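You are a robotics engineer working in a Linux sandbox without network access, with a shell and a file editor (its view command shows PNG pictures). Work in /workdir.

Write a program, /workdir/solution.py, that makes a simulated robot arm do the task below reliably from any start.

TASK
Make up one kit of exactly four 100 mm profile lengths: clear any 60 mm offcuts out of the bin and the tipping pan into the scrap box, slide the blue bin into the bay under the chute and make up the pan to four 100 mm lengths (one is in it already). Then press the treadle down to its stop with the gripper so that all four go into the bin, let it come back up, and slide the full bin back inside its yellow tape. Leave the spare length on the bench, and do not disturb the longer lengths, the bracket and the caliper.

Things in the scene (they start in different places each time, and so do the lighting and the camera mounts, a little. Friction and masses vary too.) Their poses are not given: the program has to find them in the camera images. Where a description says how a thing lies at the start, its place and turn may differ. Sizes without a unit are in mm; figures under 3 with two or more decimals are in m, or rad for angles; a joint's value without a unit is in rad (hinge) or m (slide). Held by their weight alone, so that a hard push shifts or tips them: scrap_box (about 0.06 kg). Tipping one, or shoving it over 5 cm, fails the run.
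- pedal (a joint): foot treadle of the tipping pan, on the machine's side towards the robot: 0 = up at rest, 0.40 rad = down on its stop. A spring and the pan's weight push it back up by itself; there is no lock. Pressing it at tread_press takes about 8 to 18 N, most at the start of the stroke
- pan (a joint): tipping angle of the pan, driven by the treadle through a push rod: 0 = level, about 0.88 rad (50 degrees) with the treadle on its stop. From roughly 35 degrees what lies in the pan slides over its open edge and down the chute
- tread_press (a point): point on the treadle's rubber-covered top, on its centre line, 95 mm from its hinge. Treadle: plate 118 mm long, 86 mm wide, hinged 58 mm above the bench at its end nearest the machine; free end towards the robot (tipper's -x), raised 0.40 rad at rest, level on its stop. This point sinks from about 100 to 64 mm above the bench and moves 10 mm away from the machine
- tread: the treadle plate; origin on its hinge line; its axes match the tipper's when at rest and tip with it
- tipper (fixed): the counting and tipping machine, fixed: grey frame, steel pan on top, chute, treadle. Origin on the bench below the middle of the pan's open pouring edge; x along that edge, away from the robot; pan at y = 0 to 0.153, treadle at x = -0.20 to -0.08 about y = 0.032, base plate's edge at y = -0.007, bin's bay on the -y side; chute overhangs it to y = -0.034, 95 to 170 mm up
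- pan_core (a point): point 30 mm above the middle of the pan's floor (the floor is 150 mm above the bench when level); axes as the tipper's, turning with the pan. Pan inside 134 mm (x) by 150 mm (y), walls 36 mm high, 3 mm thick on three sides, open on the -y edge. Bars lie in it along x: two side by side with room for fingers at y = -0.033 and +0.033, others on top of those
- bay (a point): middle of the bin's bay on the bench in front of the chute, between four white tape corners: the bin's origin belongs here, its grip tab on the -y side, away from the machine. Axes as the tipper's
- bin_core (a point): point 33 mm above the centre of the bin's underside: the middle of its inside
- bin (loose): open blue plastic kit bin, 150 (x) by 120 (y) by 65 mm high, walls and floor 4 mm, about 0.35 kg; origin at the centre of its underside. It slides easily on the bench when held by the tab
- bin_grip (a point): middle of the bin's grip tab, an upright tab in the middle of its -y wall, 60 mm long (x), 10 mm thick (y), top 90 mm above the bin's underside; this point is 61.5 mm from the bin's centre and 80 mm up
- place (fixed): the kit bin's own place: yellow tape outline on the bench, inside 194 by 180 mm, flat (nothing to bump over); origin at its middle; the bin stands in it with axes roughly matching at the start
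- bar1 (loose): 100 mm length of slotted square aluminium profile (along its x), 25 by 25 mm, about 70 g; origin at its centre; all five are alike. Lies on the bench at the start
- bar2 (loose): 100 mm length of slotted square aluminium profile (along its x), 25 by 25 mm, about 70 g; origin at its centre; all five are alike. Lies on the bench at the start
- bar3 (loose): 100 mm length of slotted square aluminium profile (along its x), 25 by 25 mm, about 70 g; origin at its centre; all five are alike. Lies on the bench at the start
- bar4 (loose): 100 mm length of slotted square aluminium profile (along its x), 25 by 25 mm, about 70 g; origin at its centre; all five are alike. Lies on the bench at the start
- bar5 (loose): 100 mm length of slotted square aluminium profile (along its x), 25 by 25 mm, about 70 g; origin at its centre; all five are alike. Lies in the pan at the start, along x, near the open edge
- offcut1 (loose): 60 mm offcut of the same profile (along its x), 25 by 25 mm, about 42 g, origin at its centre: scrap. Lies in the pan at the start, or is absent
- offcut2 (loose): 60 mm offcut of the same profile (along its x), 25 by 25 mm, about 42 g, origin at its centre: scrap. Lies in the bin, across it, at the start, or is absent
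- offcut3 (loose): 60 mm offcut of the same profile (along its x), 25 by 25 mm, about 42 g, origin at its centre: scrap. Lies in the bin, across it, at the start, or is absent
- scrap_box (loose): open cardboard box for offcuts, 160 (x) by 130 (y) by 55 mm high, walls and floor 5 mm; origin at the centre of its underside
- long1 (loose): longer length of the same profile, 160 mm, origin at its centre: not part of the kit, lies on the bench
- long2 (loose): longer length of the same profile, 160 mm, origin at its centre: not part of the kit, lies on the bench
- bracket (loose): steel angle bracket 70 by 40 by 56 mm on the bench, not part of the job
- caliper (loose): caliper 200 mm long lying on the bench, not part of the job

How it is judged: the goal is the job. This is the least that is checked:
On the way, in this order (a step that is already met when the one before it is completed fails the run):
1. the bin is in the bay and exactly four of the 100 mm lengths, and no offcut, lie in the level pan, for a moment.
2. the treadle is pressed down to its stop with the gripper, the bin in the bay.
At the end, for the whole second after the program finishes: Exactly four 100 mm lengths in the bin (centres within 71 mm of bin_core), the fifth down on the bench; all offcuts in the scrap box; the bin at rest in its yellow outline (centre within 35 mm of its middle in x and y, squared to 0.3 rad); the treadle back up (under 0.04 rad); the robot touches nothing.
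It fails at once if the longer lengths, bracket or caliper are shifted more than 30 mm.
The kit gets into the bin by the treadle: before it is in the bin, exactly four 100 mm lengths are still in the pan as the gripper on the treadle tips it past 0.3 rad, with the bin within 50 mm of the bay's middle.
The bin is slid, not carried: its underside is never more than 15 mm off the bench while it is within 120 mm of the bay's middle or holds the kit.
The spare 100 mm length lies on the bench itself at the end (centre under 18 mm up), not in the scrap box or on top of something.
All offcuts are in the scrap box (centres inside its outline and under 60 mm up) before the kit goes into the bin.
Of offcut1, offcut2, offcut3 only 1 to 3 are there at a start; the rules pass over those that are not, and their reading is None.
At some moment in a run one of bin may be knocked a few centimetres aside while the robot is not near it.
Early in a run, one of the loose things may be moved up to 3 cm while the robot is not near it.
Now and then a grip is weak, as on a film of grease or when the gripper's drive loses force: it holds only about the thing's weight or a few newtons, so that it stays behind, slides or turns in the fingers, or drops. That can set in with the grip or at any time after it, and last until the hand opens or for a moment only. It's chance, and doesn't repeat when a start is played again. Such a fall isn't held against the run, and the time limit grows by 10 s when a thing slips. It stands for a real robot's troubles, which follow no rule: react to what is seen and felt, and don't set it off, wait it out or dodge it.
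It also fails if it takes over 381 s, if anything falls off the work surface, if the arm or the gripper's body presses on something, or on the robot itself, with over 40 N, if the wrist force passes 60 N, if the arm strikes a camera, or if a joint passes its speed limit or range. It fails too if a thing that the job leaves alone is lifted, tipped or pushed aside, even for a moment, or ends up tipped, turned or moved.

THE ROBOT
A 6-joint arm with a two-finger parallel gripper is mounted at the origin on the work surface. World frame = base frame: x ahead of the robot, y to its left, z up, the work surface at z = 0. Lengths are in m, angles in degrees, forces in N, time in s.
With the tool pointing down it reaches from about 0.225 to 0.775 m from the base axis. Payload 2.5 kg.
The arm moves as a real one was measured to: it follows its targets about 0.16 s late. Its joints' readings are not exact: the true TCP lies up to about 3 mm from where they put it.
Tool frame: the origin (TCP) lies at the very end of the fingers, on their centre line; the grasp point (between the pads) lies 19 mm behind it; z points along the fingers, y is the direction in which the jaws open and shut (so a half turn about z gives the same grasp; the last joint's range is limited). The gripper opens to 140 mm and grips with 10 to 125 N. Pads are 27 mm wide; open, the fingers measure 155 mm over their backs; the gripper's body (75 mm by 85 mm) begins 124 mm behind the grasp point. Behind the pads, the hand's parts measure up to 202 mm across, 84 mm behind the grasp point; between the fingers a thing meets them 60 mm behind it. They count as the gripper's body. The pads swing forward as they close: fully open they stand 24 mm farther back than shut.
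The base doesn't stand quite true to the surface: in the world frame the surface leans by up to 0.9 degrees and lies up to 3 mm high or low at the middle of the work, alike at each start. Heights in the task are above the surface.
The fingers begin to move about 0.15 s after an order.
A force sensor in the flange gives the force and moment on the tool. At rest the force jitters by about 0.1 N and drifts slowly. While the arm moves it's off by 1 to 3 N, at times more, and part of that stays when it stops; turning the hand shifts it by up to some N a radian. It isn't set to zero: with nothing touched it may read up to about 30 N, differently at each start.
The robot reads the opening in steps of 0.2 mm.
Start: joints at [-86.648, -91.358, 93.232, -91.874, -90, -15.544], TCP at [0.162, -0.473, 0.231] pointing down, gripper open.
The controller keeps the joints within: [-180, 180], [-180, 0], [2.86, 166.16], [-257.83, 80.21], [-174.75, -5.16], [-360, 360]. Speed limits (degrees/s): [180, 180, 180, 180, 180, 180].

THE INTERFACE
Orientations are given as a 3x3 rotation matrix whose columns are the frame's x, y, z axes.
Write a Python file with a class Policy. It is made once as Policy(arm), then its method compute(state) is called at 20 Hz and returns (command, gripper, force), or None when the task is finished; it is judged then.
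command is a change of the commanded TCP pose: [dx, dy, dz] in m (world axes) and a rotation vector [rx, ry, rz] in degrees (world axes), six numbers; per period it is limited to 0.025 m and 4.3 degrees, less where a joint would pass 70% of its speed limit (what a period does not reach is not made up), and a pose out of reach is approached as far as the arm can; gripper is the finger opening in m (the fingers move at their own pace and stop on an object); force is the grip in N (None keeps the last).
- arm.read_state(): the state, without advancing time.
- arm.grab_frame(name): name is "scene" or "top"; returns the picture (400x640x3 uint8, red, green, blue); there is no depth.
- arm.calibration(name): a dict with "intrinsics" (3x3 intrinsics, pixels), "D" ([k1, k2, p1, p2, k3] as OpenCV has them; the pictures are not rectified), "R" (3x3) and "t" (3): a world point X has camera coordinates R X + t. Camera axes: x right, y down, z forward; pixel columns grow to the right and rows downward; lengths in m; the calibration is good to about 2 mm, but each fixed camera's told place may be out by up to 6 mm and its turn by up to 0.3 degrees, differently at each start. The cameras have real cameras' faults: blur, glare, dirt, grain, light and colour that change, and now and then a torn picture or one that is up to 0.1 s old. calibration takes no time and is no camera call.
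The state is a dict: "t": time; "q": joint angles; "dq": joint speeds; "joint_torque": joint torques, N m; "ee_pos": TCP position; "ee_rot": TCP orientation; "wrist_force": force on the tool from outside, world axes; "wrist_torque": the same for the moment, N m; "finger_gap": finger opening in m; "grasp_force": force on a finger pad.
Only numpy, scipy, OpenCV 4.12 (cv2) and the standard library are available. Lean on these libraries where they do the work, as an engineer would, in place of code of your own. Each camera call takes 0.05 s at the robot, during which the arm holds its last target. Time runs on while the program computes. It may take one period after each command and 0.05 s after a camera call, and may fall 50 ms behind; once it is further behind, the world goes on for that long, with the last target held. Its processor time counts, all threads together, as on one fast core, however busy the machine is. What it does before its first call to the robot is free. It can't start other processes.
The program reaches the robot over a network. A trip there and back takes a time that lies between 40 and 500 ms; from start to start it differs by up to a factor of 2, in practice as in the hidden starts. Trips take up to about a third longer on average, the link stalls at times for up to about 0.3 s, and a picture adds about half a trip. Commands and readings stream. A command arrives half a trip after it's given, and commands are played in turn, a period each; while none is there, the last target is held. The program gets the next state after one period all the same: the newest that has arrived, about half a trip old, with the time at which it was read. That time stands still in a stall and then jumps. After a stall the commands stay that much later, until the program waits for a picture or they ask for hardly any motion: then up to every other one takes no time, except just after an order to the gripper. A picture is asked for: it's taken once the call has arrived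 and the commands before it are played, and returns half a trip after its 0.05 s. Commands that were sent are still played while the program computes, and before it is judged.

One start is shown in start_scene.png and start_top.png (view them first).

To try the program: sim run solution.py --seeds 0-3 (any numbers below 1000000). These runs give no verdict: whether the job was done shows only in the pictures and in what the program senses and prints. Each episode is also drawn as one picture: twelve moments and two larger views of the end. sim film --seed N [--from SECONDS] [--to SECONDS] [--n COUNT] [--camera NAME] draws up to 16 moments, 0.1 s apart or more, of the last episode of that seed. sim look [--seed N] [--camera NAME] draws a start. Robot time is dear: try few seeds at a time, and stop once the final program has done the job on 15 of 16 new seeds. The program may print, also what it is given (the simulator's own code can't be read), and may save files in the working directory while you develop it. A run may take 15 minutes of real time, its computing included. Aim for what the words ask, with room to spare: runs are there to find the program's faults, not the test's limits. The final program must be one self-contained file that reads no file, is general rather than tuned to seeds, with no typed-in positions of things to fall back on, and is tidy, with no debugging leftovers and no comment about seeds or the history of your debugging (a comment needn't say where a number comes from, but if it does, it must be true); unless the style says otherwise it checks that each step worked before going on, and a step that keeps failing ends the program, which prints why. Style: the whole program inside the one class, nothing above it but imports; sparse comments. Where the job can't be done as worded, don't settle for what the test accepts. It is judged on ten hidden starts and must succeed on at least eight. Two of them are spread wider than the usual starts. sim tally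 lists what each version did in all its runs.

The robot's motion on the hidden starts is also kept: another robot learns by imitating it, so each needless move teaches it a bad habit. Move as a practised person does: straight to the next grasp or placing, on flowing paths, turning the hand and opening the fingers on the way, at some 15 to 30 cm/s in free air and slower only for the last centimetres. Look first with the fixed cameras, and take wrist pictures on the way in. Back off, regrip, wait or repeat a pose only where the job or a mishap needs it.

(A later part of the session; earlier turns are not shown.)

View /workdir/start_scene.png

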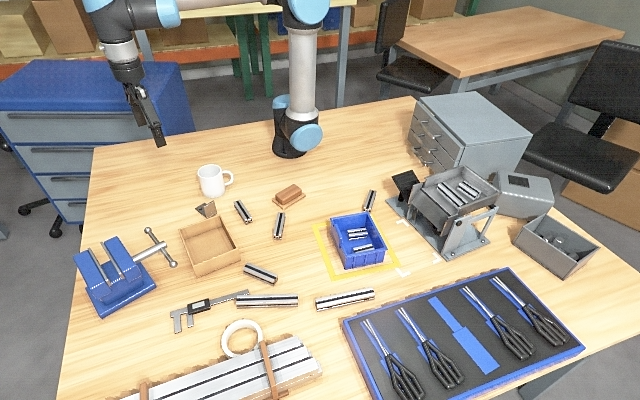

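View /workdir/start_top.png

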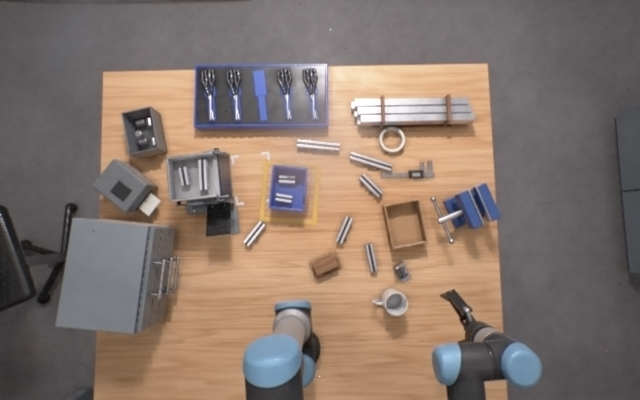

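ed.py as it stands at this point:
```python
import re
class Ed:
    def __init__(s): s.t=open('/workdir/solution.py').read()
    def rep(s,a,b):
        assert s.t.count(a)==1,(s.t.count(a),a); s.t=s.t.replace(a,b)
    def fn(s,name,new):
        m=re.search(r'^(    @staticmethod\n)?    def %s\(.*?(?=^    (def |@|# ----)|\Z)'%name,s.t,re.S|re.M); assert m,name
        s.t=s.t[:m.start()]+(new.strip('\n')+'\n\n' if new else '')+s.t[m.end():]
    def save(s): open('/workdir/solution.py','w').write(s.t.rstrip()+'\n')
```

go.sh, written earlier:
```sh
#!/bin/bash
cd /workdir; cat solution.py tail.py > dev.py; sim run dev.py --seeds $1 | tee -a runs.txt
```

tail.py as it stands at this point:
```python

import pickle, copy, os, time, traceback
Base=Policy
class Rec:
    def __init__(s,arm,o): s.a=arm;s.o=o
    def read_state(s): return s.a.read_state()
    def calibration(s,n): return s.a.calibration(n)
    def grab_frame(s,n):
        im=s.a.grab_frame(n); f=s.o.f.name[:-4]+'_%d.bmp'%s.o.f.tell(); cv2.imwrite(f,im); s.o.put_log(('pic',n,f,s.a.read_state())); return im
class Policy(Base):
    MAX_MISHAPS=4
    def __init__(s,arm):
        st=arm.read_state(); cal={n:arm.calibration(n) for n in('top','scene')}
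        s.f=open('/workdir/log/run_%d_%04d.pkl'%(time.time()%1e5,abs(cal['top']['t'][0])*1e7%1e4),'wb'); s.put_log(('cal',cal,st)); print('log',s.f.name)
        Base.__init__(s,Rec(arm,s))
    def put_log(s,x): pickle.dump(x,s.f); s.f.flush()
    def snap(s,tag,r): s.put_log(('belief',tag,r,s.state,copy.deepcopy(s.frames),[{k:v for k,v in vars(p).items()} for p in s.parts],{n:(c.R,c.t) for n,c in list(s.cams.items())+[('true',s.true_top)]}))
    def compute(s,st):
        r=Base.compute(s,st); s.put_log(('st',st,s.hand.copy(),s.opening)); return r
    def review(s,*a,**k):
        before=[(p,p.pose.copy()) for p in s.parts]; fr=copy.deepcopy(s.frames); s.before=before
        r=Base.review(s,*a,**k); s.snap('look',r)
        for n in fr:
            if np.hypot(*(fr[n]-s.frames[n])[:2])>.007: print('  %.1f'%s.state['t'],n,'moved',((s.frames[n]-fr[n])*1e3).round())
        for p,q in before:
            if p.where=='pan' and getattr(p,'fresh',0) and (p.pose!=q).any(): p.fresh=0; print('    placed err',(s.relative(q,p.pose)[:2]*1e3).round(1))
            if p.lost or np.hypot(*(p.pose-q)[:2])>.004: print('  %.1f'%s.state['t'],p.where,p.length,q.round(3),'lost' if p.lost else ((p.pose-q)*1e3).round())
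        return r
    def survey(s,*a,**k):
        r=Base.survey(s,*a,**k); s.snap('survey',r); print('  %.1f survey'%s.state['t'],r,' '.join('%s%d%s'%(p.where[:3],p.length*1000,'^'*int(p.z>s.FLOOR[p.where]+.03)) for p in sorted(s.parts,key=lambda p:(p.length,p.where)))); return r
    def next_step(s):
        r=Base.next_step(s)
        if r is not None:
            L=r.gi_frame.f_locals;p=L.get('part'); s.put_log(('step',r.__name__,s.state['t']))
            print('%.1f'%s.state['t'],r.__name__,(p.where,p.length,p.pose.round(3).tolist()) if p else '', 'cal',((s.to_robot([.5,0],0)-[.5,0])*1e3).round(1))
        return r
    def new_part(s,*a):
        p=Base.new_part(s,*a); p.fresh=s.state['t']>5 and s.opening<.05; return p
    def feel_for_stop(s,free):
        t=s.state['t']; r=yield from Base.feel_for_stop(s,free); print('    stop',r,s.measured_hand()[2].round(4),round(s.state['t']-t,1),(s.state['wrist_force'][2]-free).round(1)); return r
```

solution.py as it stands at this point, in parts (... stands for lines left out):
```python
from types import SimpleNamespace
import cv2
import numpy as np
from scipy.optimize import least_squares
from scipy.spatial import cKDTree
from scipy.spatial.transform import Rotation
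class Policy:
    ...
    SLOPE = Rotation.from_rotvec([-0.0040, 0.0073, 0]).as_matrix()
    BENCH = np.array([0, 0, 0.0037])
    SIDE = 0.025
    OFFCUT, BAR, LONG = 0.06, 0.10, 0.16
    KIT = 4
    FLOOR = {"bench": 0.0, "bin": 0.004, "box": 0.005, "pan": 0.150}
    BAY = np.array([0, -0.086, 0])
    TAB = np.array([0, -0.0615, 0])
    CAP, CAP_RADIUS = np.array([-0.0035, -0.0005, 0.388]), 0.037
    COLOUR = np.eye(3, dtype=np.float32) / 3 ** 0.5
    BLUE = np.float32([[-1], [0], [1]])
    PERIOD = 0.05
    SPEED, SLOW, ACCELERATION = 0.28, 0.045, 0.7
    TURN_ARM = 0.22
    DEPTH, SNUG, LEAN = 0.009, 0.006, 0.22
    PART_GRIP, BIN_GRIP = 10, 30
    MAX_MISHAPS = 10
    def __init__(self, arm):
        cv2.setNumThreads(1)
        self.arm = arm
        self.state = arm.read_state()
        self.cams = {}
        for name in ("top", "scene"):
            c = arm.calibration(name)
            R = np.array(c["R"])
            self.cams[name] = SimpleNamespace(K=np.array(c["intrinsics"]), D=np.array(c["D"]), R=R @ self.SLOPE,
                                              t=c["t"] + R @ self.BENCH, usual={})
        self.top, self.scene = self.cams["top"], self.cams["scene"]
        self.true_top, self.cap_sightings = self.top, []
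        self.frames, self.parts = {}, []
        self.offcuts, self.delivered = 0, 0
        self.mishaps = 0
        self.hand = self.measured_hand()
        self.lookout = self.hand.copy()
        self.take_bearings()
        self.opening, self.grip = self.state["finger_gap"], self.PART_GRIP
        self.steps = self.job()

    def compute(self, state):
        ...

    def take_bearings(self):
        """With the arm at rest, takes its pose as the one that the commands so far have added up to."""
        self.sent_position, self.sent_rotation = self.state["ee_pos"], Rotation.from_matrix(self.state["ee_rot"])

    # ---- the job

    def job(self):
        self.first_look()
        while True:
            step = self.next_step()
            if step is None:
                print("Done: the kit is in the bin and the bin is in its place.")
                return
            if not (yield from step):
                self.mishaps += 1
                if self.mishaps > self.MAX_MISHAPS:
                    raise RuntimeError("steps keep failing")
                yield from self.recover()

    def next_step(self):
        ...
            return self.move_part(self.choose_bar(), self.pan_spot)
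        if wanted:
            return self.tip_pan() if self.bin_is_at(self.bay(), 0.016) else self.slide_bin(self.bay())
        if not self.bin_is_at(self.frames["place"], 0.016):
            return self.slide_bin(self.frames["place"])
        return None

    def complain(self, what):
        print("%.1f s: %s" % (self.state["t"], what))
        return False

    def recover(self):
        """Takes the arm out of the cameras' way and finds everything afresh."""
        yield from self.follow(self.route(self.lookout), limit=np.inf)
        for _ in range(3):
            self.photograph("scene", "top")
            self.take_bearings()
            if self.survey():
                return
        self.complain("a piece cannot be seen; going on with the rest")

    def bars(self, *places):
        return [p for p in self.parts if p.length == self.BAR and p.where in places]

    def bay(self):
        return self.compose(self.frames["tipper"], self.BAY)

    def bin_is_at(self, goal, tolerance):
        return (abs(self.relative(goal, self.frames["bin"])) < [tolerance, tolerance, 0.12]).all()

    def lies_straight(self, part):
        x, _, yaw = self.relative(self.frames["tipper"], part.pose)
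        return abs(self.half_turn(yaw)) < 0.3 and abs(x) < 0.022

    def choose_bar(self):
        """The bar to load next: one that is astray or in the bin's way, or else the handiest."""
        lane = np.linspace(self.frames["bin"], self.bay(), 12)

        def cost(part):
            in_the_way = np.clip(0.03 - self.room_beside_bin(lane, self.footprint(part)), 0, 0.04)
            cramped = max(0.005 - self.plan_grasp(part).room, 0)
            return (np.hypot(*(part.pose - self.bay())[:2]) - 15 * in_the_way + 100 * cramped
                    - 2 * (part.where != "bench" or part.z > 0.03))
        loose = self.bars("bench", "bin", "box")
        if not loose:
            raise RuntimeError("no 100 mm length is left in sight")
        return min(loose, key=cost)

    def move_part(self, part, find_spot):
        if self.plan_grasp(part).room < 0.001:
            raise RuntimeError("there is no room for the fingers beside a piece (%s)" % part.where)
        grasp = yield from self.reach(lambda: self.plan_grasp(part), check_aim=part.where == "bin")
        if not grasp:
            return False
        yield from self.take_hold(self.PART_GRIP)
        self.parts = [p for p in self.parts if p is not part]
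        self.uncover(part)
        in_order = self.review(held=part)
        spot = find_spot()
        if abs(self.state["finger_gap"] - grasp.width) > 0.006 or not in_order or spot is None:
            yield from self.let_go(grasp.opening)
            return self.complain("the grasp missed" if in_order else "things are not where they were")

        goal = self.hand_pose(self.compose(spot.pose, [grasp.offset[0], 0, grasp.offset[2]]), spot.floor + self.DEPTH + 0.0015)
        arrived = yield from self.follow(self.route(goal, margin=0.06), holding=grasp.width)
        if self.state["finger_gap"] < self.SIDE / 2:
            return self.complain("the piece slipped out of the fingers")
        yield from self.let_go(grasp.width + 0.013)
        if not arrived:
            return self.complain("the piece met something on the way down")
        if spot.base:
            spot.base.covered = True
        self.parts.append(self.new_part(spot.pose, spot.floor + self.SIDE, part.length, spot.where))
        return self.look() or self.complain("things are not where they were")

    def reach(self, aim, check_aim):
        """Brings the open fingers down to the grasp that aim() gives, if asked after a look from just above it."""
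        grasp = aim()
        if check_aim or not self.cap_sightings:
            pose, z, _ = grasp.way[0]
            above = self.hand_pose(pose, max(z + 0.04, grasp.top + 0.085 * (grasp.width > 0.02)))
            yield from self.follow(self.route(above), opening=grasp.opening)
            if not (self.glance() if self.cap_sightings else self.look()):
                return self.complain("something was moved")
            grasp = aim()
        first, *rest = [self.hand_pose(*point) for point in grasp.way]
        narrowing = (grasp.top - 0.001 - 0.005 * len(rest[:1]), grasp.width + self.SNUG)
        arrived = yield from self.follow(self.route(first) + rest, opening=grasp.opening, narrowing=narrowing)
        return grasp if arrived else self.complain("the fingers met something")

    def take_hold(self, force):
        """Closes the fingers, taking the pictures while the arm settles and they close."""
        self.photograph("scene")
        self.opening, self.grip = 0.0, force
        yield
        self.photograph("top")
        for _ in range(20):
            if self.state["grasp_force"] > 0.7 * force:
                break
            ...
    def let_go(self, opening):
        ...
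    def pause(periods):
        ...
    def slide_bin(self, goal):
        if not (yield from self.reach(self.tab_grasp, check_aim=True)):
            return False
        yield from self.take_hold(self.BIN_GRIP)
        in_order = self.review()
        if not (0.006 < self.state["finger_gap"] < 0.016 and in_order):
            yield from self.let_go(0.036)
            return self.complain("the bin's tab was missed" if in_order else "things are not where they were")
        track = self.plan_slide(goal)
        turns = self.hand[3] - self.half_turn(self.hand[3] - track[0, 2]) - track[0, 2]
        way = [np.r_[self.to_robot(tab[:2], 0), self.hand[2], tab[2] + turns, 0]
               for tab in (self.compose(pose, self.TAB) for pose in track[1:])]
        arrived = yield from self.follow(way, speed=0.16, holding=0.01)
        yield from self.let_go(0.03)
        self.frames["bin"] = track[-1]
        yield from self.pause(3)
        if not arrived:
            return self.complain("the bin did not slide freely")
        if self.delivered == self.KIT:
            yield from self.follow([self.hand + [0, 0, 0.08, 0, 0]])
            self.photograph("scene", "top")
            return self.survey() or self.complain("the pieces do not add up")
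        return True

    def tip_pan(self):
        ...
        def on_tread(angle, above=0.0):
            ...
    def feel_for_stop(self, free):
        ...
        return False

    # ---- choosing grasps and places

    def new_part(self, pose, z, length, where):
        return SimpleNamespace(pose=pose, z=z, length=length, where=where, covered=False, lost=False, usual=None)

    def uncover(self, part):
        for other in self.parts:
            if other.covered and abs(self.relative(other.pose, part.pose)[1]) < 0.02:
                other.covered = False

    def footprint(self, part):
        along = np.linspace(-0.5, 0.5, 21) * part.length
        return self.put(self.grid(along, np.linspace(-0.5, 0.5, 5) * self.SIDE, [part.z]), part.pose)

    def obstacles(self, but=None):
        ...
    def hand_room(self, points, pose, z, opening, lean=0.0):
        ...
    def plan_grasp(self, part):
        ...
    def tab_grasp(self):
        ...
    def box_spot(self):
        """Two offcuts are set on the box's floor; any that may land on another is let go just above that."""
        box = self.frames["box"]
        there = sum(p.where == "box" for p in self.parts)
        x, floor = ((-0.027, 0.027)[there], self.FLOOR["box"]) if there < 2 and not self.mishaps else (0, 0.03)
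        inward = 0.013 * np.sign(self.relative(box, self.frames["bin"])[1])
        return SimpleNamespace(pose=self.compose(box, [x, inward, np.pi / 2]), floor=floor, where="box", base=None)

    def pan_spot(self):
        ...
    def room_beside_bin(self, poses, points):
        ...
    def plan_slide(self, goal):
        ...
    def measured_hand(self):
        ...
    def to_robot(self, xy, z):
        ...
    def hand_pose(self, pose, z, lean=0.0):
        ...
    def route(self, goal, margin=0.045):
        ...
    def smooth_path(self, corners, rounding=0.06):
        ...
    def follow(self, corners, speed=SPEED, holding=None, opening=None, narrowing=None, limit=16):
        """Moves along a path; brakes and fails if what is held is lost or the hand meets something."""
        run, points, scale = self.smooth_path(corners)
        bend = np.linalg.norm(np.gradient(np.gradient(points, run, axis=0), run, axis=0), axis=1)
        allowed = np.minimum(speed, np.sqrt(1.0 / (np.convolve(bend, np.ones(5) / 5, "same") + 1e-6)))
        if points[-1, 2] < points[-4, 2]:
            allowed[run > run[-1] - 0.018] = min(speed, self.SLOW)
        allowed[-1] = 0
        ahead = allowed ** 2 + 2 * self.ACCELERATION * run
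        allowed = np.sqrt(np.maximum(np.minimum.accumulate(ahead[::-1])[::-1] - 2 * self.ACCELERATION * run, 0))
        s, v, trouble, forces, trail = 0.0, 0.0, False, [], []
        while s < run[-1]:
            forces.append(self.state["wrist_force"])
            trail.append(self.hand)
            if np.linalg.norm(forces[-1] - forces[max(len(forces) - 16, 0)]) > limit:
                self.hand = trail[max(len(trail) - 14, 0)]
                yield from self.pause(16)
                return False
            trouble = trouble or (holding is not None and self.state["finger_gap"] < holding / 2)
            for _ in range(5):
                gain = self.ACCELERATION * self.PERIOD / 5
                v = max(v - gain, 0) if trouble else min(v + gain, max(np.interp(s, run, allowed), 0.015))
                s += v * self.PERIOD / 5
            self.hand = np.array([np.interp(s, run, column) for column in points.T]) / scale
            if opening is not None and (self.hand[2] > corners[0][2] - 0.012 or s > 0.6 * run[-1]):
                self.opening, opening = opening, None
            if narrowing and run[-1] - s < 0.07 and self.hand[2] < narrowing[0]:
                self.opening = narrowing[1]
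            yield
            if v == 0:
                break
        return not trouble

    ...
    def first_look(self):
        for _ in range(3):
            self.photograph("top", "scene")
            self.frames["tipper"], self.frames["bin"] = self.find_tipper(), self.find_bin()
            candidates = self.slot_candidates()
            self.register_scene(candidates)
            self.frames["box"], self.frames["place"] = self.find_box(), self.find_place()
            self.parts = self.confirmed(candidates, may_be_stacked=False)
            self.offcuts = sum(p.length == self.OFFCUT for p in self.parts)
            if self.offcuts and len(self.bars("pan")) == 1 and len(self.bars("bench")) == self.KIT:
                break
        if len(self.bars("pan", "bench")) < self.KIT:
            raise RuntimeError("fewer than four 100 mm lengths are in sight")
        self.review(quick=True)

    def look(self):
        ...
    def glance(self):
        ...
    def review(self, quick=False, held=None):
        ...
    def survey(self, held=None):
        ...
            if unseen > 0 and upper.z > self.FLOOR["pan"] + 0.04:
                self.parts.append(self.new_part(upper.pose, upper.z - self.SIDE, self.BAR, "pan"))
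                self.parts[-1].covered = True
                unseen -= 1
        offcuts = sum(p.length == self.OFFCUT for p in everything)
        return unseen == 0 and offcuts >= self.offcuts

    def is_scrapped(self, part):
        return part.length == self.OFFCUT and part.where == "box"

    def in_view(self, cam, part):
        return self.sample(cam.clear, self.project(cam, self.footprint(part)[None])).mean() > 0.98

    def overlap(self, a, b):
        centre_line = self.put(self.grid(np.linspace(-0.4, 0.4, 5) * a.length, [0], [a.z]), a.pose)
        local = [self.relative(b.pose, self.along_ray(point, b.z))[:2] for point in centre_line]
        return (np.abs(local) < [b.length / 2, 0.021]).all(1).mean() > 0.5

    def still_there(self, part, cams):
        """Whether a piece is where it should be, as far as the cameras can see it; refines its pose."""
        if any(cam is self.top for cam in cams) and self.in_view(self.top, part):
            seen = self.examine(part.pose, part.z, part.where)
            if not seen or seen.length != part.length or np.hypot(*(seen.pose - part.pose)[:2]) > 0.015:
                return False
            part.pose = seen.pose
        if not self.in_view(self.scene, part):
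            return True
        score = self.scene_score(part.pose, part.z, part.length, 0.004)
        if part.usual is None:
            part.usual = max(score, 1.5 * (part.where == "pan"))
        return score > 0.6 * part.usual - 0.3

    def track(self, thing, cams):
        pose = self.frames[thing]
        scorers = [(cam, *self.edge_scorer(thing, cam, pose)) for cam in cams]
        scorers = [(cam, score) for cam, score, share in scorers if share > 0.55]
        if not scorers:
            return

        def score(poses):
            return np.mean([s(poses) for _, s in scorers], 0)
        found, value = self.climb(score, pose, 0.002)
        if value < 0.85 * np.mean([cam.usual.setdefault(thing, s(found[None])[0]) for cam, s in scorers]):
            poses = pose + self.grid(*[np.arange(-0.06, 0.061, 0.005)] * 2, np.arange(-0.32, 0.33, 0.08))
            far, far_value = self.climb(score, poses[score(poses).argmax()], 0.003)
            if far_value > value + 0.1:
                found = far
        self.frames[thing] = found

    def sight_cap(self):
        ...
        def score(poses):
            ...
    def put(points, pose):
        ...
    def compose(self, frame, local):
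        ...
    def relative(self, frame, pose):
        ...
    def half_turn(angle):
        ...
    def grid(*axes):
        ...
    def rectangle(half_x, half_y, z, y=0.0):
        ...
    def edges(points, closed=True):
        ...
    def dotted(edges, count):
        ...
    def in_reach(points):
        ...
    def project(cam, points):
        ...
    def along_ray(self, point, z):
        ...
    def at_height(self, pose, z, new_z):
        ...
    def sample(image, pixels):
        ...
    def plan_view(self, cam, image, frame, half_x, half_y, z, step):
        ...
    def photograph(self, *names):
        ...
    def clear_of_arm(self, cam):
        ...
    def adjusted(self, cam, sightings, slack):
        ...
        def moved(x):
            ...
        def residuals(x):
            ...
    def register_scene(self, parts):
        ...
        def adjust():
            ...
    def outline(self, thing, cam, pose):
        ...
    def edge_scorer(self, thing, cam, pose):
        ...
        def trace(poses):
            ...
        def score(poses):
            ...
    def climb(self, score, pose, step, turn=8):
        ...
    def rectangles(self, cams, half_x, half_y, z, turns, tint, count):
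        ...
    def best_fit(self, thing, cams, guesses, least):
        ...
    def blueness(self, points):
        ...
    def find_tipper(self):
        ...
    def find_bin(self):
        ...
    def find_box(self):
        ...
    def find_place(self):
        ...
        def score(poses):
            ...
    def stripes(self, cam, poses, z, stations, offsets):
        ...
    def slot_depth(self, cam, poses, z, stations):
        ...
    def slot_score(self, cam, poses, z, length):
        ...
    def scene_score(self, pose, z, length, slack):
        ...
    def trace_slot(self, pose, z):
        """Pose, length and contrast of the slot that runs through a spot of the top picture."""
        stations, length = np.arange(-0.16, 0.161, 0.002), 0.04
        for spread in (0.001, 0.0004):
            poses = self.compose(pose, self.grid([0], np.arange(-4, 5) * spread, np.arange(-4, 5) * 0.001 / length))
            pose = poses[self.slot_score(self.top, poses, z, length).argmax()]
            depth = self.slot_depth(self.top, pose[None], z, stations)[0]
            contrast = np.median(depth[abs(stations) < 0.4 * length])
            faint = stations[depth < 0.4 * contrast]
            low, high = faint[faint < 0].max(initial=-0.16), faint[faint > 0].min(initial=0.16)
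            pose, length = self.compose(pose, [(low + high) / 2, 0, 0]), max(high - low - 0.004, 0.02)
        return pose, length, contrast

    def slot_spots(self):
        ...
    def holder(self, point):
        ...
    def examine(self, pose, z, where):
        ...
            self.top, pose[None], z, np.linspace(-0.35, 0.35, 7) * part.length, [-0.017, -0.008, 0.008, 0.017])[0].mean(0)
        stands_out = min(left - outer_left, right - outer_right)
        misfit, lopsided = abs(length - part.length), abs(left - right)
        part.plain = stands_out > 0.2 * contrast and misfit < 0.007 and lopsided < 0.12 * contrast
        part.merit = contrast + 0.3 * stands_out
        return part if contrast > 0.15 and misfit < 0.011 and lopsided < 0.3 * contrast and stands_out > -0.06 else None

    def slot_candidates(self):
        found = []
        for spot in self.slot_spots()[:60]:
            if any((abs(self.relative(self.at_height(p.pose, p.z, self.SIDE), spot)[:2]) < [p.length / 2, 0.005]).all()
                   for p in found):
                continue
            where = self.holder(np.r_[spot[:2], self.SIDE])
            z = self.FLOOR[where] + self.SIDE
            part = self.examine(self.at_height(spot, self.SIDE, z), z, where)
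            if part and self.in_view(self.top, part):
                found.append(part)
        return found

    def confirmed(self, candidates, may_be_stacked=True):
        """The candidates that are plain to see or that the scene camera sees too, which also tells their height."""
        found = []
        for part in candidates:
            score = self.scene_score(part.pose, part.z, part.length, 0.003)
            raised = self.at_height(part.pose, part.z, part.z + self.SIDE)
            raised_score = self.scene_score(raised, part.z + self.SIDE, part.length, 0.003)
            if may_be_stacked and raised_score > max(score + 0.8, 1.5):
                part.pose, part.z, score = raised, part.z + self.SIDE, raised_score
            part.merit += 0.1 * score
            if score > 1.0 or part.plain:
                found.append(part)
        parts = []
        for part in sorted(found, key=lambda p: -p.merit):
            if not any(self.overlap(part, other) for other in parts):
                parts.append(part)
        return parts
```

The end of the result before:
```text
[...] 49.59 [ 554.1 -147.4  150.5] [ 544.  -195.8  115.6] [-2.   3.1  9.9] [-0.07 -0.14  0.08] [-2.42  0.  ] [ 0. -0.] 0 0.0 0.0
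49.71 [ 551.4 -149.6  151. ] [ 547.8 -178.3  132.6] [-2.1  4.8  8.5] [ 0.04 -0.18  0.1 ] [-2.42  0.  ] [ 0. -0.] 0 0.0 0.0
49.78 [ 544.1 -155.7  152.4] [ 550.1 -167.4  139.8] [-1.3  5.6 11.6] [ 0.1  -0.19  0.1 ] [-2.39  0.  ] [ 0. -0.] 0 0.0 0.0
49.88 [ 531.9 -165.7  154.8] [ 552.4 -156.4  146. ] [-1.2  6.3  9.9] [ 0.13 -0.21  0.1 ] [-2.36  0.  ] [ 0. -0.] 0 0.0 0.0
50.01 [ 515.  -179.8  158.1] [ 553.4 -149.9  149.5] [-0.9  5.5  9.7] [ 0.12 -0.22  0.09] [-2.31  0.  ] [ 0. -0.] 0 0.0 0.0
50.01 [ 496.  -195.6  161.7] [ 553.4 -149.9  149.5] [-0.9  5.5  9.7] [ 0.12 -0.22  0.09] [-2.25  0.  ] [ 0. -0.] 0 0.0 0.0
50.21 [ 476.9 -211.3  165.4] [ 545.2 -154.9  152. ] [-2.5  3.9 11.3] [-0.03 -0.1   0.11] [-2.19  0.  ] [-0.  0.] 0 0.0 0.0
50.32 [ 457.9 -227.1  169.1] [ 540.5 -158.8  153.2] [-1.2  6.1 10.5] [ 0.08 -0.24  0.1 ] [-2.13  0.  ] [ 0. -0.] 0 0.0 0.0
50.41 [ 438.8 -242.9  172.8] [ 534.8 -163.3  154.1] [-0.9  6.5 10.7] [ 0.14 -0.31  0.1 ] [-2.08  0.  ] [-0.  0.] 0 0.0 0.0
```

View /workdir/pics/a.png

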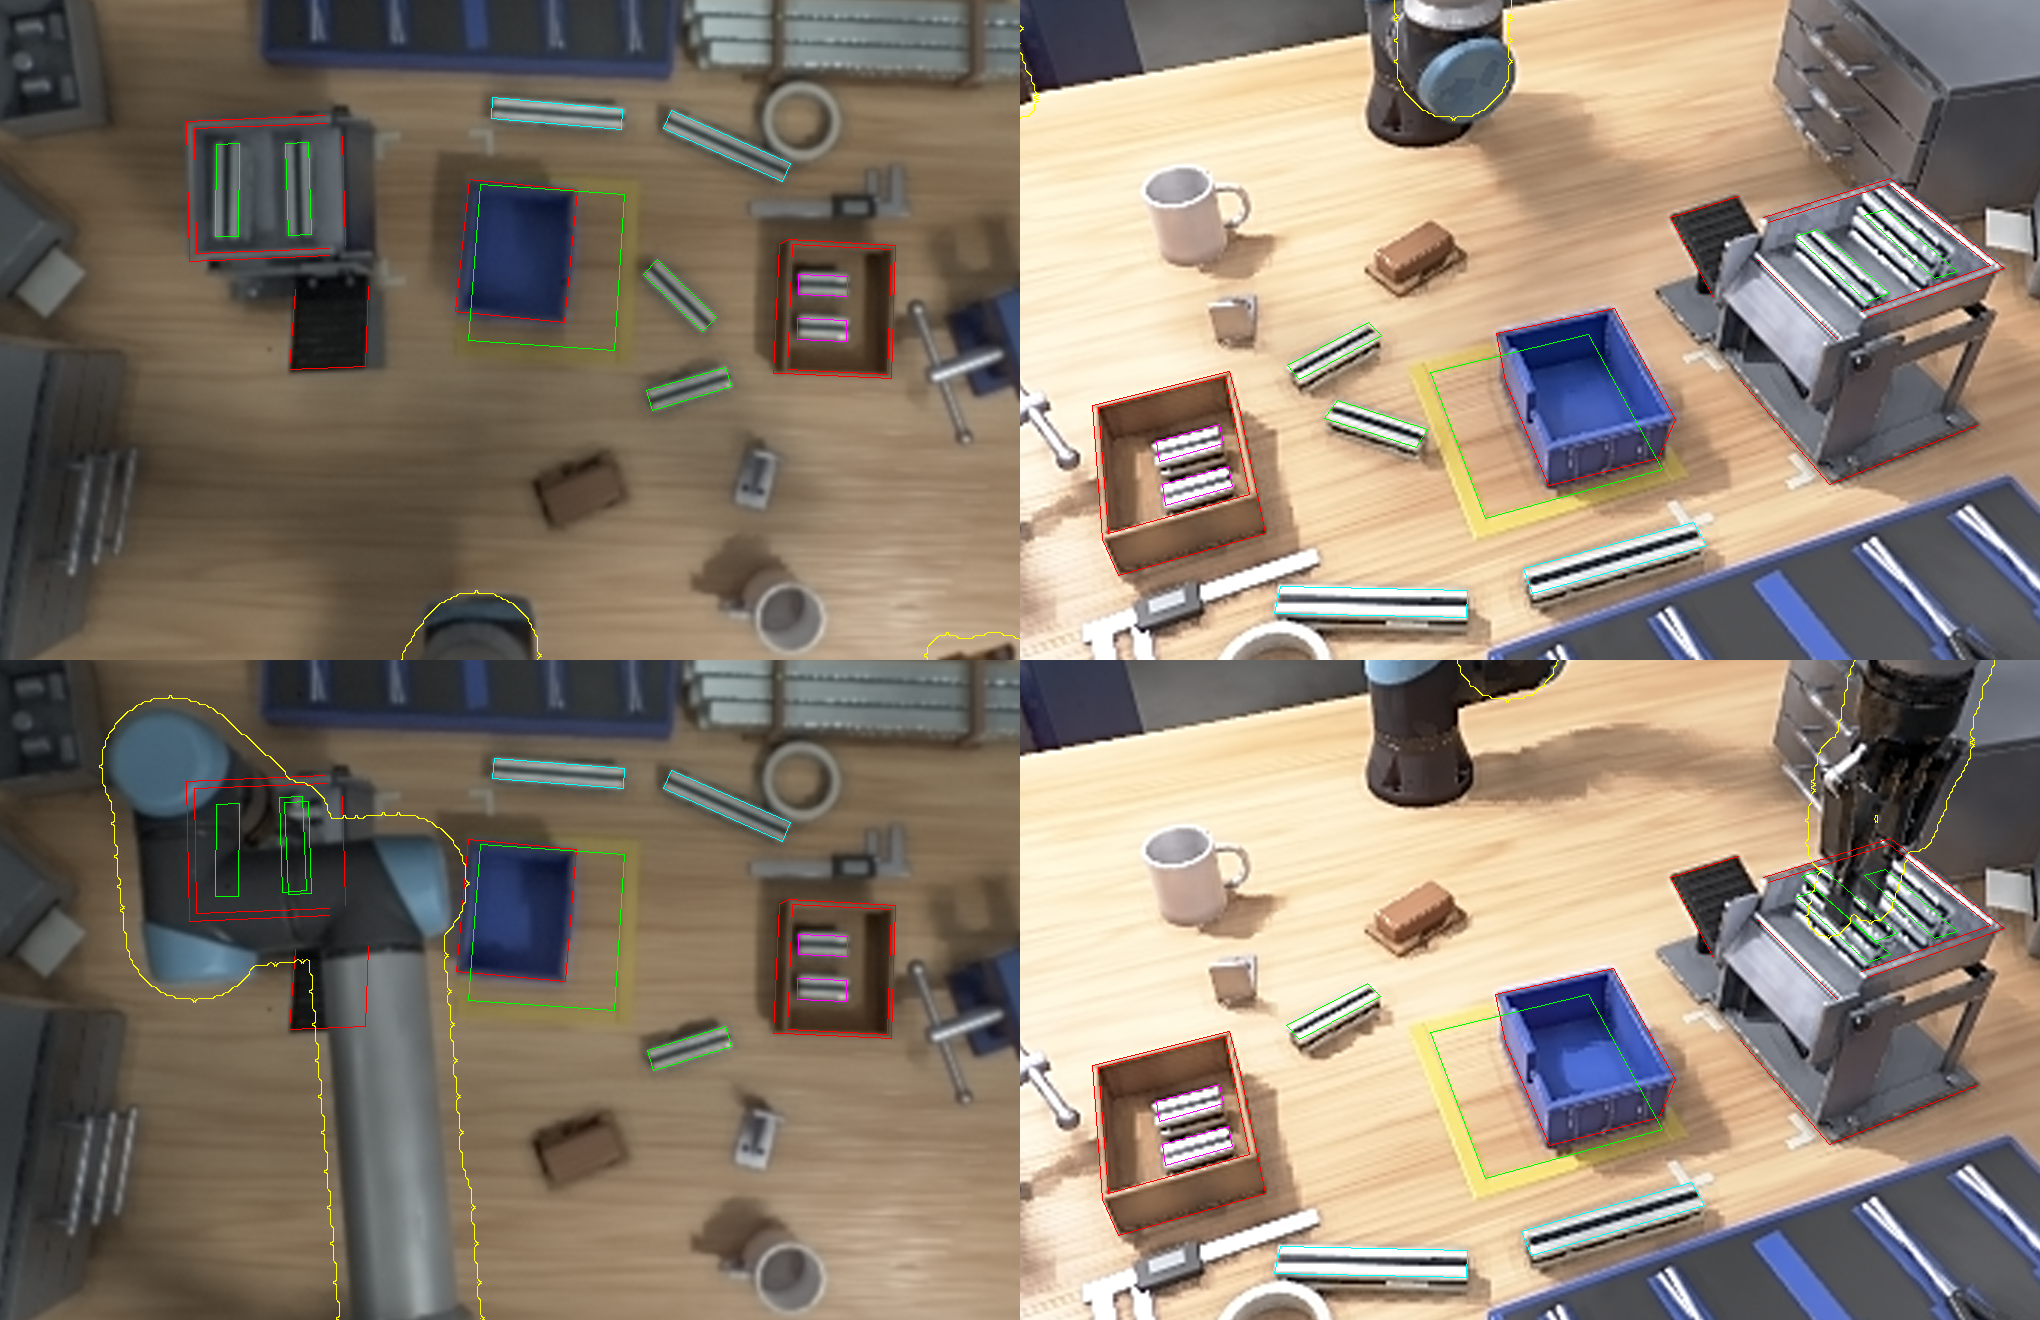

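```bash
cd /workdir && cat > e21.py <<'EOF'
from ed import Ed
e=Ed()
e.rep('''        self.offcuts, self.delivered = 0, 0
        self.mishaps = 0
''','''        self.delivered, self.mishaps, self.slipped_at = 0, 0, None
''')
e.fn('job','''    def job(self):
        self.first_look()
        while step := self.next_step():
            if not (yield from step):
                yield from self.recover()
        print("Done: the kit is in the bin and the bin is in its place.")
''')
e.fn('complain','''    def complain(self, what):
        print("%.1f s: %s" % (self.state["t"], what))
        self.mishaps += 1
        if self.mishaps > self.MAX_MISHAPS:
            raise RuntimeError("steps keep failing")
        return False
''')
e.fn('recover','''    def recover(self):
        """Takes the arm out of the cameras' way and looks for what is lost."""
        yield from self.follow(self.route(self.lookout), limit=np.inf)
        if not (self.look() or self.look()):
            for part in self.lost():
                self.account_for(part)
        self.take_bearings()

    def account_for(self, part):
        """A piece that cannot be seen lies under another, or else is left alone where it was lost."""
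        if part.length == self.OFFCUT and part.where != "box":
            raise RuntimeError("an offcut cannot be found")
        part.lost, part.covered = False, True
        tops = [p for p in self.bars("pan") if not (p.covered or p.lost) and part.where == "pan"]
        for top in sorted(tops, key=lambda p: -self.overlap(p, part)):
            floor = self.FLOOR["pan"] + self.SIDE
            raised = self.at_height(top.pose, top.z, floor + self.SIDE)
            supported = any(p.covered and p is not part and self.overlap(top, p) > 0.5 for p in self.parts)
            if not supported and self.scene_score(raised, floor + self.SIDE, top.length, 0.003) > 1.5:
                part.pose, part.z = part.pose if self.overlap(top, part) else raised, floor
                top.pose, top.z, top.usual = raised, floor + self.SIDE, None
                return
        self.complain("a piece cannot be seen (%s); going on with the rest" % part.where)
''')
e.rep('''    def bay(self):
''','''    def lost(self):
        return [p for p in self.parts if p.lost]

    def bay(self):
''')
e.rep('''        loose = self.bars("bench", "bin", "box")
''','''        loose = [p for p in self.bars("bench", "bin", "box") if not p.covered]
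''')
e.fn('move_part','''    def move_part(self, part, find_spot):
        if self.plan_grasp(part).room < 0.001:
            raise RuntimeError("there is no room for the fingers beside a piece (%s)" % part.where)
        grasp = yield from self.reach(lambda: self.plan_grasp(part), check_aim=part.where == "bin")
        if not grasp:
            return False
        yield from self.take_hold(self.PART_GRIP)
        self.parts = [p for p in self.parts if p is not part]
        self.uncover(part)
        self.review()
        spot, start = find_spot(), self.hand
        missed = abs(self.state["finger_gap"] - grasp.width) > 0.006
        if missed or spot is None or any(p.where == spot.where for p in self.lost()):
            yield from self.let_go(grasp.opening)
            part.lost = True
            self.parts.append(part)
            return self.complain("the grasp missed" if missed else "the pan's load has shifted")

        goal = self.hand_pose(self.compose(spot.pose, [grasp.offset[0], 0, grasp.offset[2]]), spot.floor + self.DEPTH + 0.0015)
        arrived = yield from self.follow(self.route(goal, margin=0.06), holding=grasp.width)
        placed = self.new_part(spot.pose, spot.floor + self.SIDE, part.length, spot.where)
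        if self.slipped_at is not None:
            return self.after_slip(part, start, placed, goal)
        yield from self.let_go(grasp.width + 0.013)
        self.parts.append(placed)
        if not arrived:
            placed.lost = True
            return self.complain("the piece met something on the way down")
        if spot.base:
            spot.base.covered = True
        return self.look() or self.complain("things are not where they were")

    def after_slip(self, part, start, placed, goal):
        """Notes where a piece that slipped should be; true if it is seen to have stayed where it lay."""
        self.complain("the piece slipped out of the fingers")
        stayed = np.linalg.norm((self.slipped_at - start)[:3]) < 0.04
        if np.hypot(*(self.slipped_at - goal)[:2]) < 0.07:
            part = placed
        elif not stayed:
            part = self.new_part(self.slipped_at[[0, 1, 3]], self.SIDE, part.length, "bench")
        self.parts.append(part)
        if stayed and part.where == "bench" and self.look() and self.in_view(self.scene, part):
            return True
        part.lost = True
        return False
''')
e.rep('''            if not (self.glance() if self.cap_sightings else self.look()):
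''','''            if not (self.cap_sightings and self.glance() or self.look()):
''')
e.rep('''        in_order = self.review()
        if not (0.006 < self.state["finger_gap"] < 0.016 and in_order):
''','''        in_order = self.review()
        if not (in_order and 0.006 < self.state["finger_gap"] < 0.016):
''')
e.rep('''            self.photograph("scene", "top")
            return self.survey() or self.complain("the pieces do not add up")
''','''            return self.look() and self.survey() or self.complain("the pieces do not add up")
''')
e.fn('uncover','''    def uncover(self, part):
        for other in self.parts:
            if other.covered and other.where == part.where and self.overlap(part, other):
                other.covered = False
''')
e.rep('''        there = sum(p.where == "box" for p in self.parts)
        x, floor = ((-0.027, 0.027)[there], self.FLOOR["box"]) if there < 2 and not self.mishaps else (0, 0.03)
''','''        there = [p for p in self.parts if p.where == "box"]
        tidy = len(there) < 2 and not any(p.covered for p in there)
        x, floor = ((-0.027, 0.027)[len(there)], self.FLOOR["box"]) if tidy else (0, 0.03)
''')
e.rep('''        s, v, trouble, forces, trail = 0.0, 0.0, False, [], []
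''','''        s, v, forces, trail, self.slipped_at = 0.0, 0.0, [], [], None
''')
e.rep('''            trouble = trouble or (holding is not None and self.state["finger_gap"] < holding / 2)
''','''            if holding and self.slipped_at is None and self.state["finger_gap"] < holding - 0.005:
                self.slipped_at = self.measured_hand()
''')
e.rep('''                v = max(v - gain, 0) if trouble else min(v + gain, max(np.interp(s, run, allowed), 0.015))
''','''                wanted = max(np.interp(s, run, allowed), 0.015)
                v = min(v + gain, wanted) if self.slipped_at is None else max(v - gain, 0)
''')
e.rep('''        return not trouble
''','''        return self.slipped_at is None
''')
e.rep('''holding=grasp.width)
        placed''','''holding=self.state["finger_gap"])
        placed''')
e.rep('''speed=0.16, holding=0.01)''','''speed=0.16, holding=self.state["finger_gap"])''')
e.rep('''            self.offcuts = sum(p.length == self.OFFCUT for p in self.parts)
            if self.offcuts and len''','''            if any(p.length == self.OFFCUT for p in self.parts) and len''')
e.fn('review','''    def review(self, quick=False):
        """Checks in the latest pictures that everything in view is where it is thought to be, and finds what is not."""
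        cams = [self.scene] if quick else [self.scene, self.top]
        if not quick:
            self.sight_cap()
        bin_before = self.frames["bin"]
        for thing in ("bin", "box"):
            self.track(thing, cams)
        for part in sorted(self.parts, key=lambda p: -p.z):
            if part.where == "bin" and not self.bin_is_at(bin_before, 0.005):
                part.lost = True
            elif not (part.lost or part.covered or part.where == "box"):
                part.lost = not self.still_there(part, cams)
            if part.lost:
                self.uncover(part)
        return not self.lost() or not quick and self.survey()
''')
e.fn('survey','''    def survey(self):
        """Matches the lost pieces with those in the pictures that are not accounted for; says whether all are found."""
        for seen in self.confirmed(self.slot_candidates()):
            known = any(self.overlap(seen, p) > 0.5 for p in self.parts if not p.lost)
            if known or (seen.where, seen.length) == ("box", self.OFFCUT) or seen.where == "bin" and self.delivered:
                continue
            alike = [p for p in self.lost() if p.length == seen.length]
            if alike:
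                vars(min(alike, key=lambda p: np.hypot(*(p.pose - seen.pose)[:2]))).update(vars(seen))
            elif self.delivered and seen.length == self.BAR:
                self.complain("a length of the kit is not in the bin")
                self.delivered -= 1
                self.parts.append(seen)
        for part in self.lost():
            part.lost = part.length != self.LONG
        return not self.lost()
''')
e.rep('''    def is_scrapped(self, part):
        return part.length == self.OFFCUT and part.where == "box"

''','')
e.fn('overlap','''    def overlap(self, a, b):
        """The share of one piece's length that the top camera sees in line with another piece."""
        centre_line = self.put(self.grid(np.linspace(-0.4, 0.4, 5) * a.length, [0], [a.z]), a.pose)
        local = [self.relative(b.pose, self.along_ray(point, b.z))[:2] for point in centre_line]
        return (np.abs(local) < [b.length / 2, 0.021]).all(1).mean()
''')
e.rep('''            if not any(self.overlap(part, other) for other in parts):''','''            if not any(self.overlap(part, other) > 0.5 for other in parts):''')
e.rep('''            seen = self.examine(part.pose, part.z, part.where)
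            if not seen or seen.length != part.length or np.hypot(*(seen.pose - part.pose)[:2]) > 0.015:
                return False
            part.pose = seen.pose
''','''            pose, length, contrast = self.trace_slot(part.pose, part.z)
            misfit = abs(length - part.length)
            if contrast < 0.13 or length < 0.7 * part.length or np.hypot(*(pose - part.pose)[:2]) > 0.012 + misfit / 2:
                return False
            if misfit < 0.011:
                part.pose = pose
''')
e.rep('''np.arange(-0.06, 0.061, 0.005)] * 2, np.arange(-0.32, 0.33, 0.08))''','''np.arange(-0.078, 0.079, 0.006)] * 2, np.arange(-0.32, 0.33, 0.08))''')
e.rep('''        for spread in (0.001, 0.0004):
''','''        for spread in (0.001, 0.0006, 0.0003):
''')
e.rep('''            pose, length = self.compose(pose, [(low + high) / 2, 0, 0]), max(high - low - 0.004, 0.02)
''','''            pose, length = self.compose(pose, [(low + high) / 2, 0, 0]), max(high - low - 0.004, 0.02)
            if contrast < 0.1:
                break
''')
e.rep('''            if part and self.in_view(self.top, part):
                found.append(part)
''','''            if part and self.in_view(self.top, part) and not self.is_pan_wall(part):
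                found.append(part)
''')
e.rep('''    def slot_candidates(self):
''','''    def is_pan_wall(self, part):
        x, y, _ = self.relative(self.frames["tipper"], part.pose)
        return part.where == "pan" and (abs(x) > 0.052 or y > 0.139)

    def slot_candidates(self):
''')
e.save()
s=open('tail.py').read()
s=s.replace("        r=Base.survey(s,*a,**k);","        print('  %.1f lost'%s.state['t'],[(p.where,p.length,p.pose.round(3).tolist()) for p in s.lost()]); r=Base.survey(s,*a,**k);").replace("MAX_MISHAPS=4","MAX_MISHAPS=5")
open('tail.py','w').write(s)
EOF
python3 e21.py; export OPENBLAS_NUM_THREADS=1; python3 t1.py 0 12 | grep -v '^    '
```

```text
0 [1.13 0.04 0.01] bin60 bin60 pan60 ben100 ben100 ben100 ben100 pan100 ben160 ben160 {'bin': 1.94, 'box': 1.05} {'bin': 2.22, 'box': 1.81}
1 [1.7  0.08 0.01] pan60 ben100 ben100 ben100 ben100 pan100 ben160 ben160 {'bin': 2.16, 'box': 0.99} {'bin': 1.86, 'box': 1.73}
2 [1.22 0.08 0.01] bin60 pan60 ben100 ben100 ben100 ben100 pan100 ben160 ben160 {'bin': 2.17, 'box': 1.31} {'bin': 2.28, 'box': 1.71}
3 [0.93 0.04 0.01] bin60 pan60 ben100 ben100 ben100 ben100 pan100 ben160 ben160 {'bin': 2.24, 'box': 1.31} {'bin': 2.16, 'box': 1.88}
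4 [0.99 0.08 0.01] bin60 ben100 ben100 ben100 ben100 pan100 ben160 ben160 {'bin': 2.23, 'box': 1.57} {'bin': 2.1, 'box': 1.85}
5 [1.44 0.06 0.02] bin60 bin60 ben100 ben100 ben100 ben100 pan100 ben160 ben160 {'bin': 2.07, 'box': 0.93} {'bin': 2.21, 'box': 2.18}
6 [1.22 0.08 0.03] bin60 bin60 pan60 ben100 ben100 ben100 ben100 pan100 ben160 ben160 {'bin': 2.21, 'box': 1.49} {'bin': 1.93, 'box': 2.13}
7 [1.25 0.08 0.02] bin60 bin60 pan60 ben100 ben100 ben100 ben100 pan100 ben160 ben160 {'bin': 2.21, 'box': 1.53} {'bin': 2.37, 'box': 1.7}
8 [1.18 0.07 0.02] bin60 bin60 ben100 ben100 ben100 ben100 pan100 ben160 ben160 {'bin': 2.12, 'box': 1.72} {'bin': 2.25, 'box': 2.05}
9 [1.13 0.08 0.01] bin60 ben100 ben100 ben100 ben100 pan100 ben160 ben160 {'bin': 2.18, 'box': 1.25} {'bin': 2.36, 'box': 2.17}
10 [1.33 0.07 0.02] bin60 bin60 ben100 ben100 ben100 ben100 pan100 ben160 ben160 {'bin': 2.23, 'box': 1.59} {'bin': 1.95, 'box': 1.95}
11 [1.33 0.08 0.02] bin60 bin60 ben100 ben100 ben100 ben100 pan100 ben160 ben160 {'bin': 1.68, 'box': 0.94} {'bin': 2.37, 'box': 2.15}
```

```bash
cd /workdir && cat > e22.py <<'EOF'
from ed import Ed
e=Ed()
e.rep('''self.state["finger_gap"] < holding - 0.005:''','''self.state["finger_gap"] < holding / 2:''')
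e.rep('''holding=self.state["finger_gap"])
        placed''','''holding=self.SIDE)
        placed''')
e.rep('''speed=0.16, holding=self.state["finger_gap"])''','''speed=0.16, holding=0.01)''')
e.rep('''        stayed = np.linalg.norm((self.slipped_at - start)[:3]) < 0.04
        if np.hypot(*(self.slipped_at - goal)[:2]) < 0.07:
            part = placed
        elif not stayed:
''','''        stayed = (abs(self.slipped_at - start)[:3] < [0.01, 0.01, 0.06]).all()
        if not stayed and np.hypot(*(self.slipped_at - goal)[:2]) < (0.14 if placed.where == "box" else 0.07):
            part = placed
        elif not stayed:
''')
e.save()
EOF
python3 e22.py; export OPENBLAS_NUM_THREADS=1; ./go.sh 5,8,9,10
```

```text
seed 5: ran (71.64 s, 1.02 s of it while the program computed)
  peaks (forces smoothed over 0.04 s; joint_speed as a share of its limit): {'wrist_N': 28.69, 'joint_speed': 0.37}
  printed:
    log /workdir/log/run_19741_5274.pkl
    0.8 move_part ('bin', 0.06, [0.625, 0.007, 1.414]) cal [0. 0.]
    11.8 move_part ('bin', 0.06, [0.554, 0.024, 1.487]) cal [-0.3 -3.4]
    21.5 move_part ('bench', 0.1, [0.432, 0.025, 2.965]) cal [-0.4 -3.7]
      25.7 bin moved [ 64. -16.  62.]
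    29.5 move_part ('bench', 0.1, [0.419, -0.088, 1.779]) cal [-0.2 -4.1]
        placed err [ 0. -3.]
    38.1 move_part ('bench', 0.1, [0.393, -0.24, 0.85]) cal [-0.2 -4.5]
        placed err [-6.  -3.1]
      42.6 pan 0.1 [ 0.544  0.363 -0.075] [-6. -3.  5.]
    47.3 slide_bin  cal [-0.2 -4.6]
        placed err [ 4.  -3.7]
      51.6 pan 0.1 [ 0.543  0.3   -0.264] [  3.  -5. -15.]
    53.6 tip_pan  cal [-0.2 -4.6]
        stop True 0.0604 2.4 16.2
    62.4 slide_bin  cal [-0.2 -4.6]
      69.9 lost []
      69.9 survey True box60 box60 ben100 ben160 ben160
    Done: the kit is in the bin and the bin is in its place.
seed 8: ran (81.45 s, 1.44 s of it while the program computed)
  peaks (forces smoothed over 0.04 s; joint_speed as a share of its limit): {'wrist_N': 26.57, 'joint_speed': 0.38}
  printed:
    log /workdir/log/run_19741_6226.pkl
    0.7 move_part ('bin', 0.06, [0.595, -0.054, 1.587]) cal [-0. -0.]
    11.7 move_part ('bin', 0.06, [0.524, -0.038, 1.674]) cal [3.1 4.9]
    20.8 move_part ('pan', 0.1, [0.656, 0.251, 1.329]) cal [2.3 5.1]
      28.8 bin moved [22. 36. 12.]
    28.8 move_part ('bench', 0.1, [0.464, 0.062, 0.584]) cal [2.1 5.3]
        placed err [-0.   0.7]
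    36.2 move_part ('bench', 0.1, [0.41, -0.1, 1.439]) cal [2.  5.6]
        placed err [-2.   2.3]
    41.5 s: the piece slipped out of the fingers
    42.4 move_part ('bench', 0.1, [0.41, -0.1, 1.439]) cal [1.9 5.2]
    48.9 move_part ('bench', 0.1, [0.537, -0.217, 0.83]) cal [1.7 5. ]
        placed err [0.  2.3]
    57.6 slide_bin  cal [1.6 5. ]
        placed err [-0.   2.4]
    63.2 tip_pan  cal [1.6 5. ]
        stop True 0.0607 2.6 17.5
    72.1 slide_bin  cal [1.6 5.1]
      79.7 lost []
      79.7 survey True box60 box60 ben100 ben160 ben160
    Done: the kit is in the bin and the bin is in its place.
seed 9: ran (95.15 s, 0.92 s of it while the program computed)
  peaks (forces smoothed over 0.04 s; joint_speed as a share of its limit): {'wrist_N': 5.84, 'joint_speed': 0.35}
  printed:
    log /workdir/log/run_19741_4912.pkl
    0.6 move_part ('bin', 0.06, [0.66, -0.161, 1.638]) cal [-0.  0.]
    10.7 move_part ('bench', 0.1, [0.523, -0.031, 2.949]) cal [-7.1 -6.9]
    18.3 move_part ('bench', 0.1, [0.451, 0.057, 2.892]) cal [-6.9 -5.7]
        placed err [ 0.  -1.3]
    25.4 move_part ('bench', 0.1, [0.429, -0.137, 0.689]) cal [-7.5 -5.5]
        placed err [ 0.  -0.4]
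    33.4 slide_bin  cal [-7.8 -6.1]
        placed err [ 2. -1.]
    39.3 s: the bin did not slide freely
      42.7 bin moved [ 74. -16. -24.]
    42.7 slide_bin  cal [-7.8 -6.1]
    49.4 s: the bin's tab was missed
    53.6 slide_bin  cal [-7.9 -6.1]
    60.5 s: the bin's tab was missed
    64.8 slide_bin  cal [-8. -6.]
    71.6 s: the bin's tab was missed
    75.9 slide_bin  cal [-8.1 -6. ]
    82.7 s: the bin's tab was missed
    86.9 slide_bin  cal [-8.2 -6. ]
    93.6 s: the bin's tab was missed
    Giving up: steps keep failing
seed 10: ran (79.98 s, 1.19 s of it while the program computed)
  peaks (forces smoothed over 0.04 s; joint_speed as a share of its limit): {'wrist_N': 32.66, 'joint_speed': 0.35}
  printed:
    log /workdir/log/run_19741_7898.pkl
    0.5 move_part ('bin', 0.06, [0.633, -0.12, 1.601]) cal [-0.  0.]
    10.7 move_part ('bin', 0.06, [0.561, -0.111, 1.696]) cal [ 0.5 -4.7]
    18.9 move_part ('pan', 0.1, [0.531, 0.22, 2.62]) cal [-0.8 -4.4]
    25.8 move_part ('bench', 0.1, [0.481, 0.064, 2.396]) cal [-0.7 -4. ]
        placed err [-1.  1.]
    32.7 move_part ('bench', 0.1, [0.45, 0.014, 2.346]) cal [-0.3 -4.3]
        placed err [-2.   1.3]
    39.8 move_part ('bench', 0.1, [0.445, -0.103, 1.945]) cal [ 0.1 -4.2]
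        placed err [-2.  1.]
    47.5 slide_bin  cal [ 0.1 -4.4]
        placed err [-1.   0.4]
    54.3 tip_pan  cal [ 0.1 -4.5]
      57.4 bin moved [  5.  16. -42.]
    57.4 s: the bin was moved out of the bay
    57.4 slide_bin  cal [ 0.1 -4.5]
    62.5 tip_pan  cal [ 0.1 -4.5]
        stop True 0.0605 2.0 17.2
    70.7 slide_bin  cal [ 0.1 -4.4]
      78.4 lost []
      78.4 survey True box60 box60 ben100 ben160 ben160
    Done: the kit is in the bin and the bin is in its place.
seed 5 drawn, picture: /workdir/pics/film_43_5.png
seed 8 drawn, picture: /workdir/pics/film_43_8.png
seed 9 drawn, picture: /workdir/pics/film_43_9.png
seed 10 drawn, picture: /workdir/pics/film_43_10.png
4 run
```

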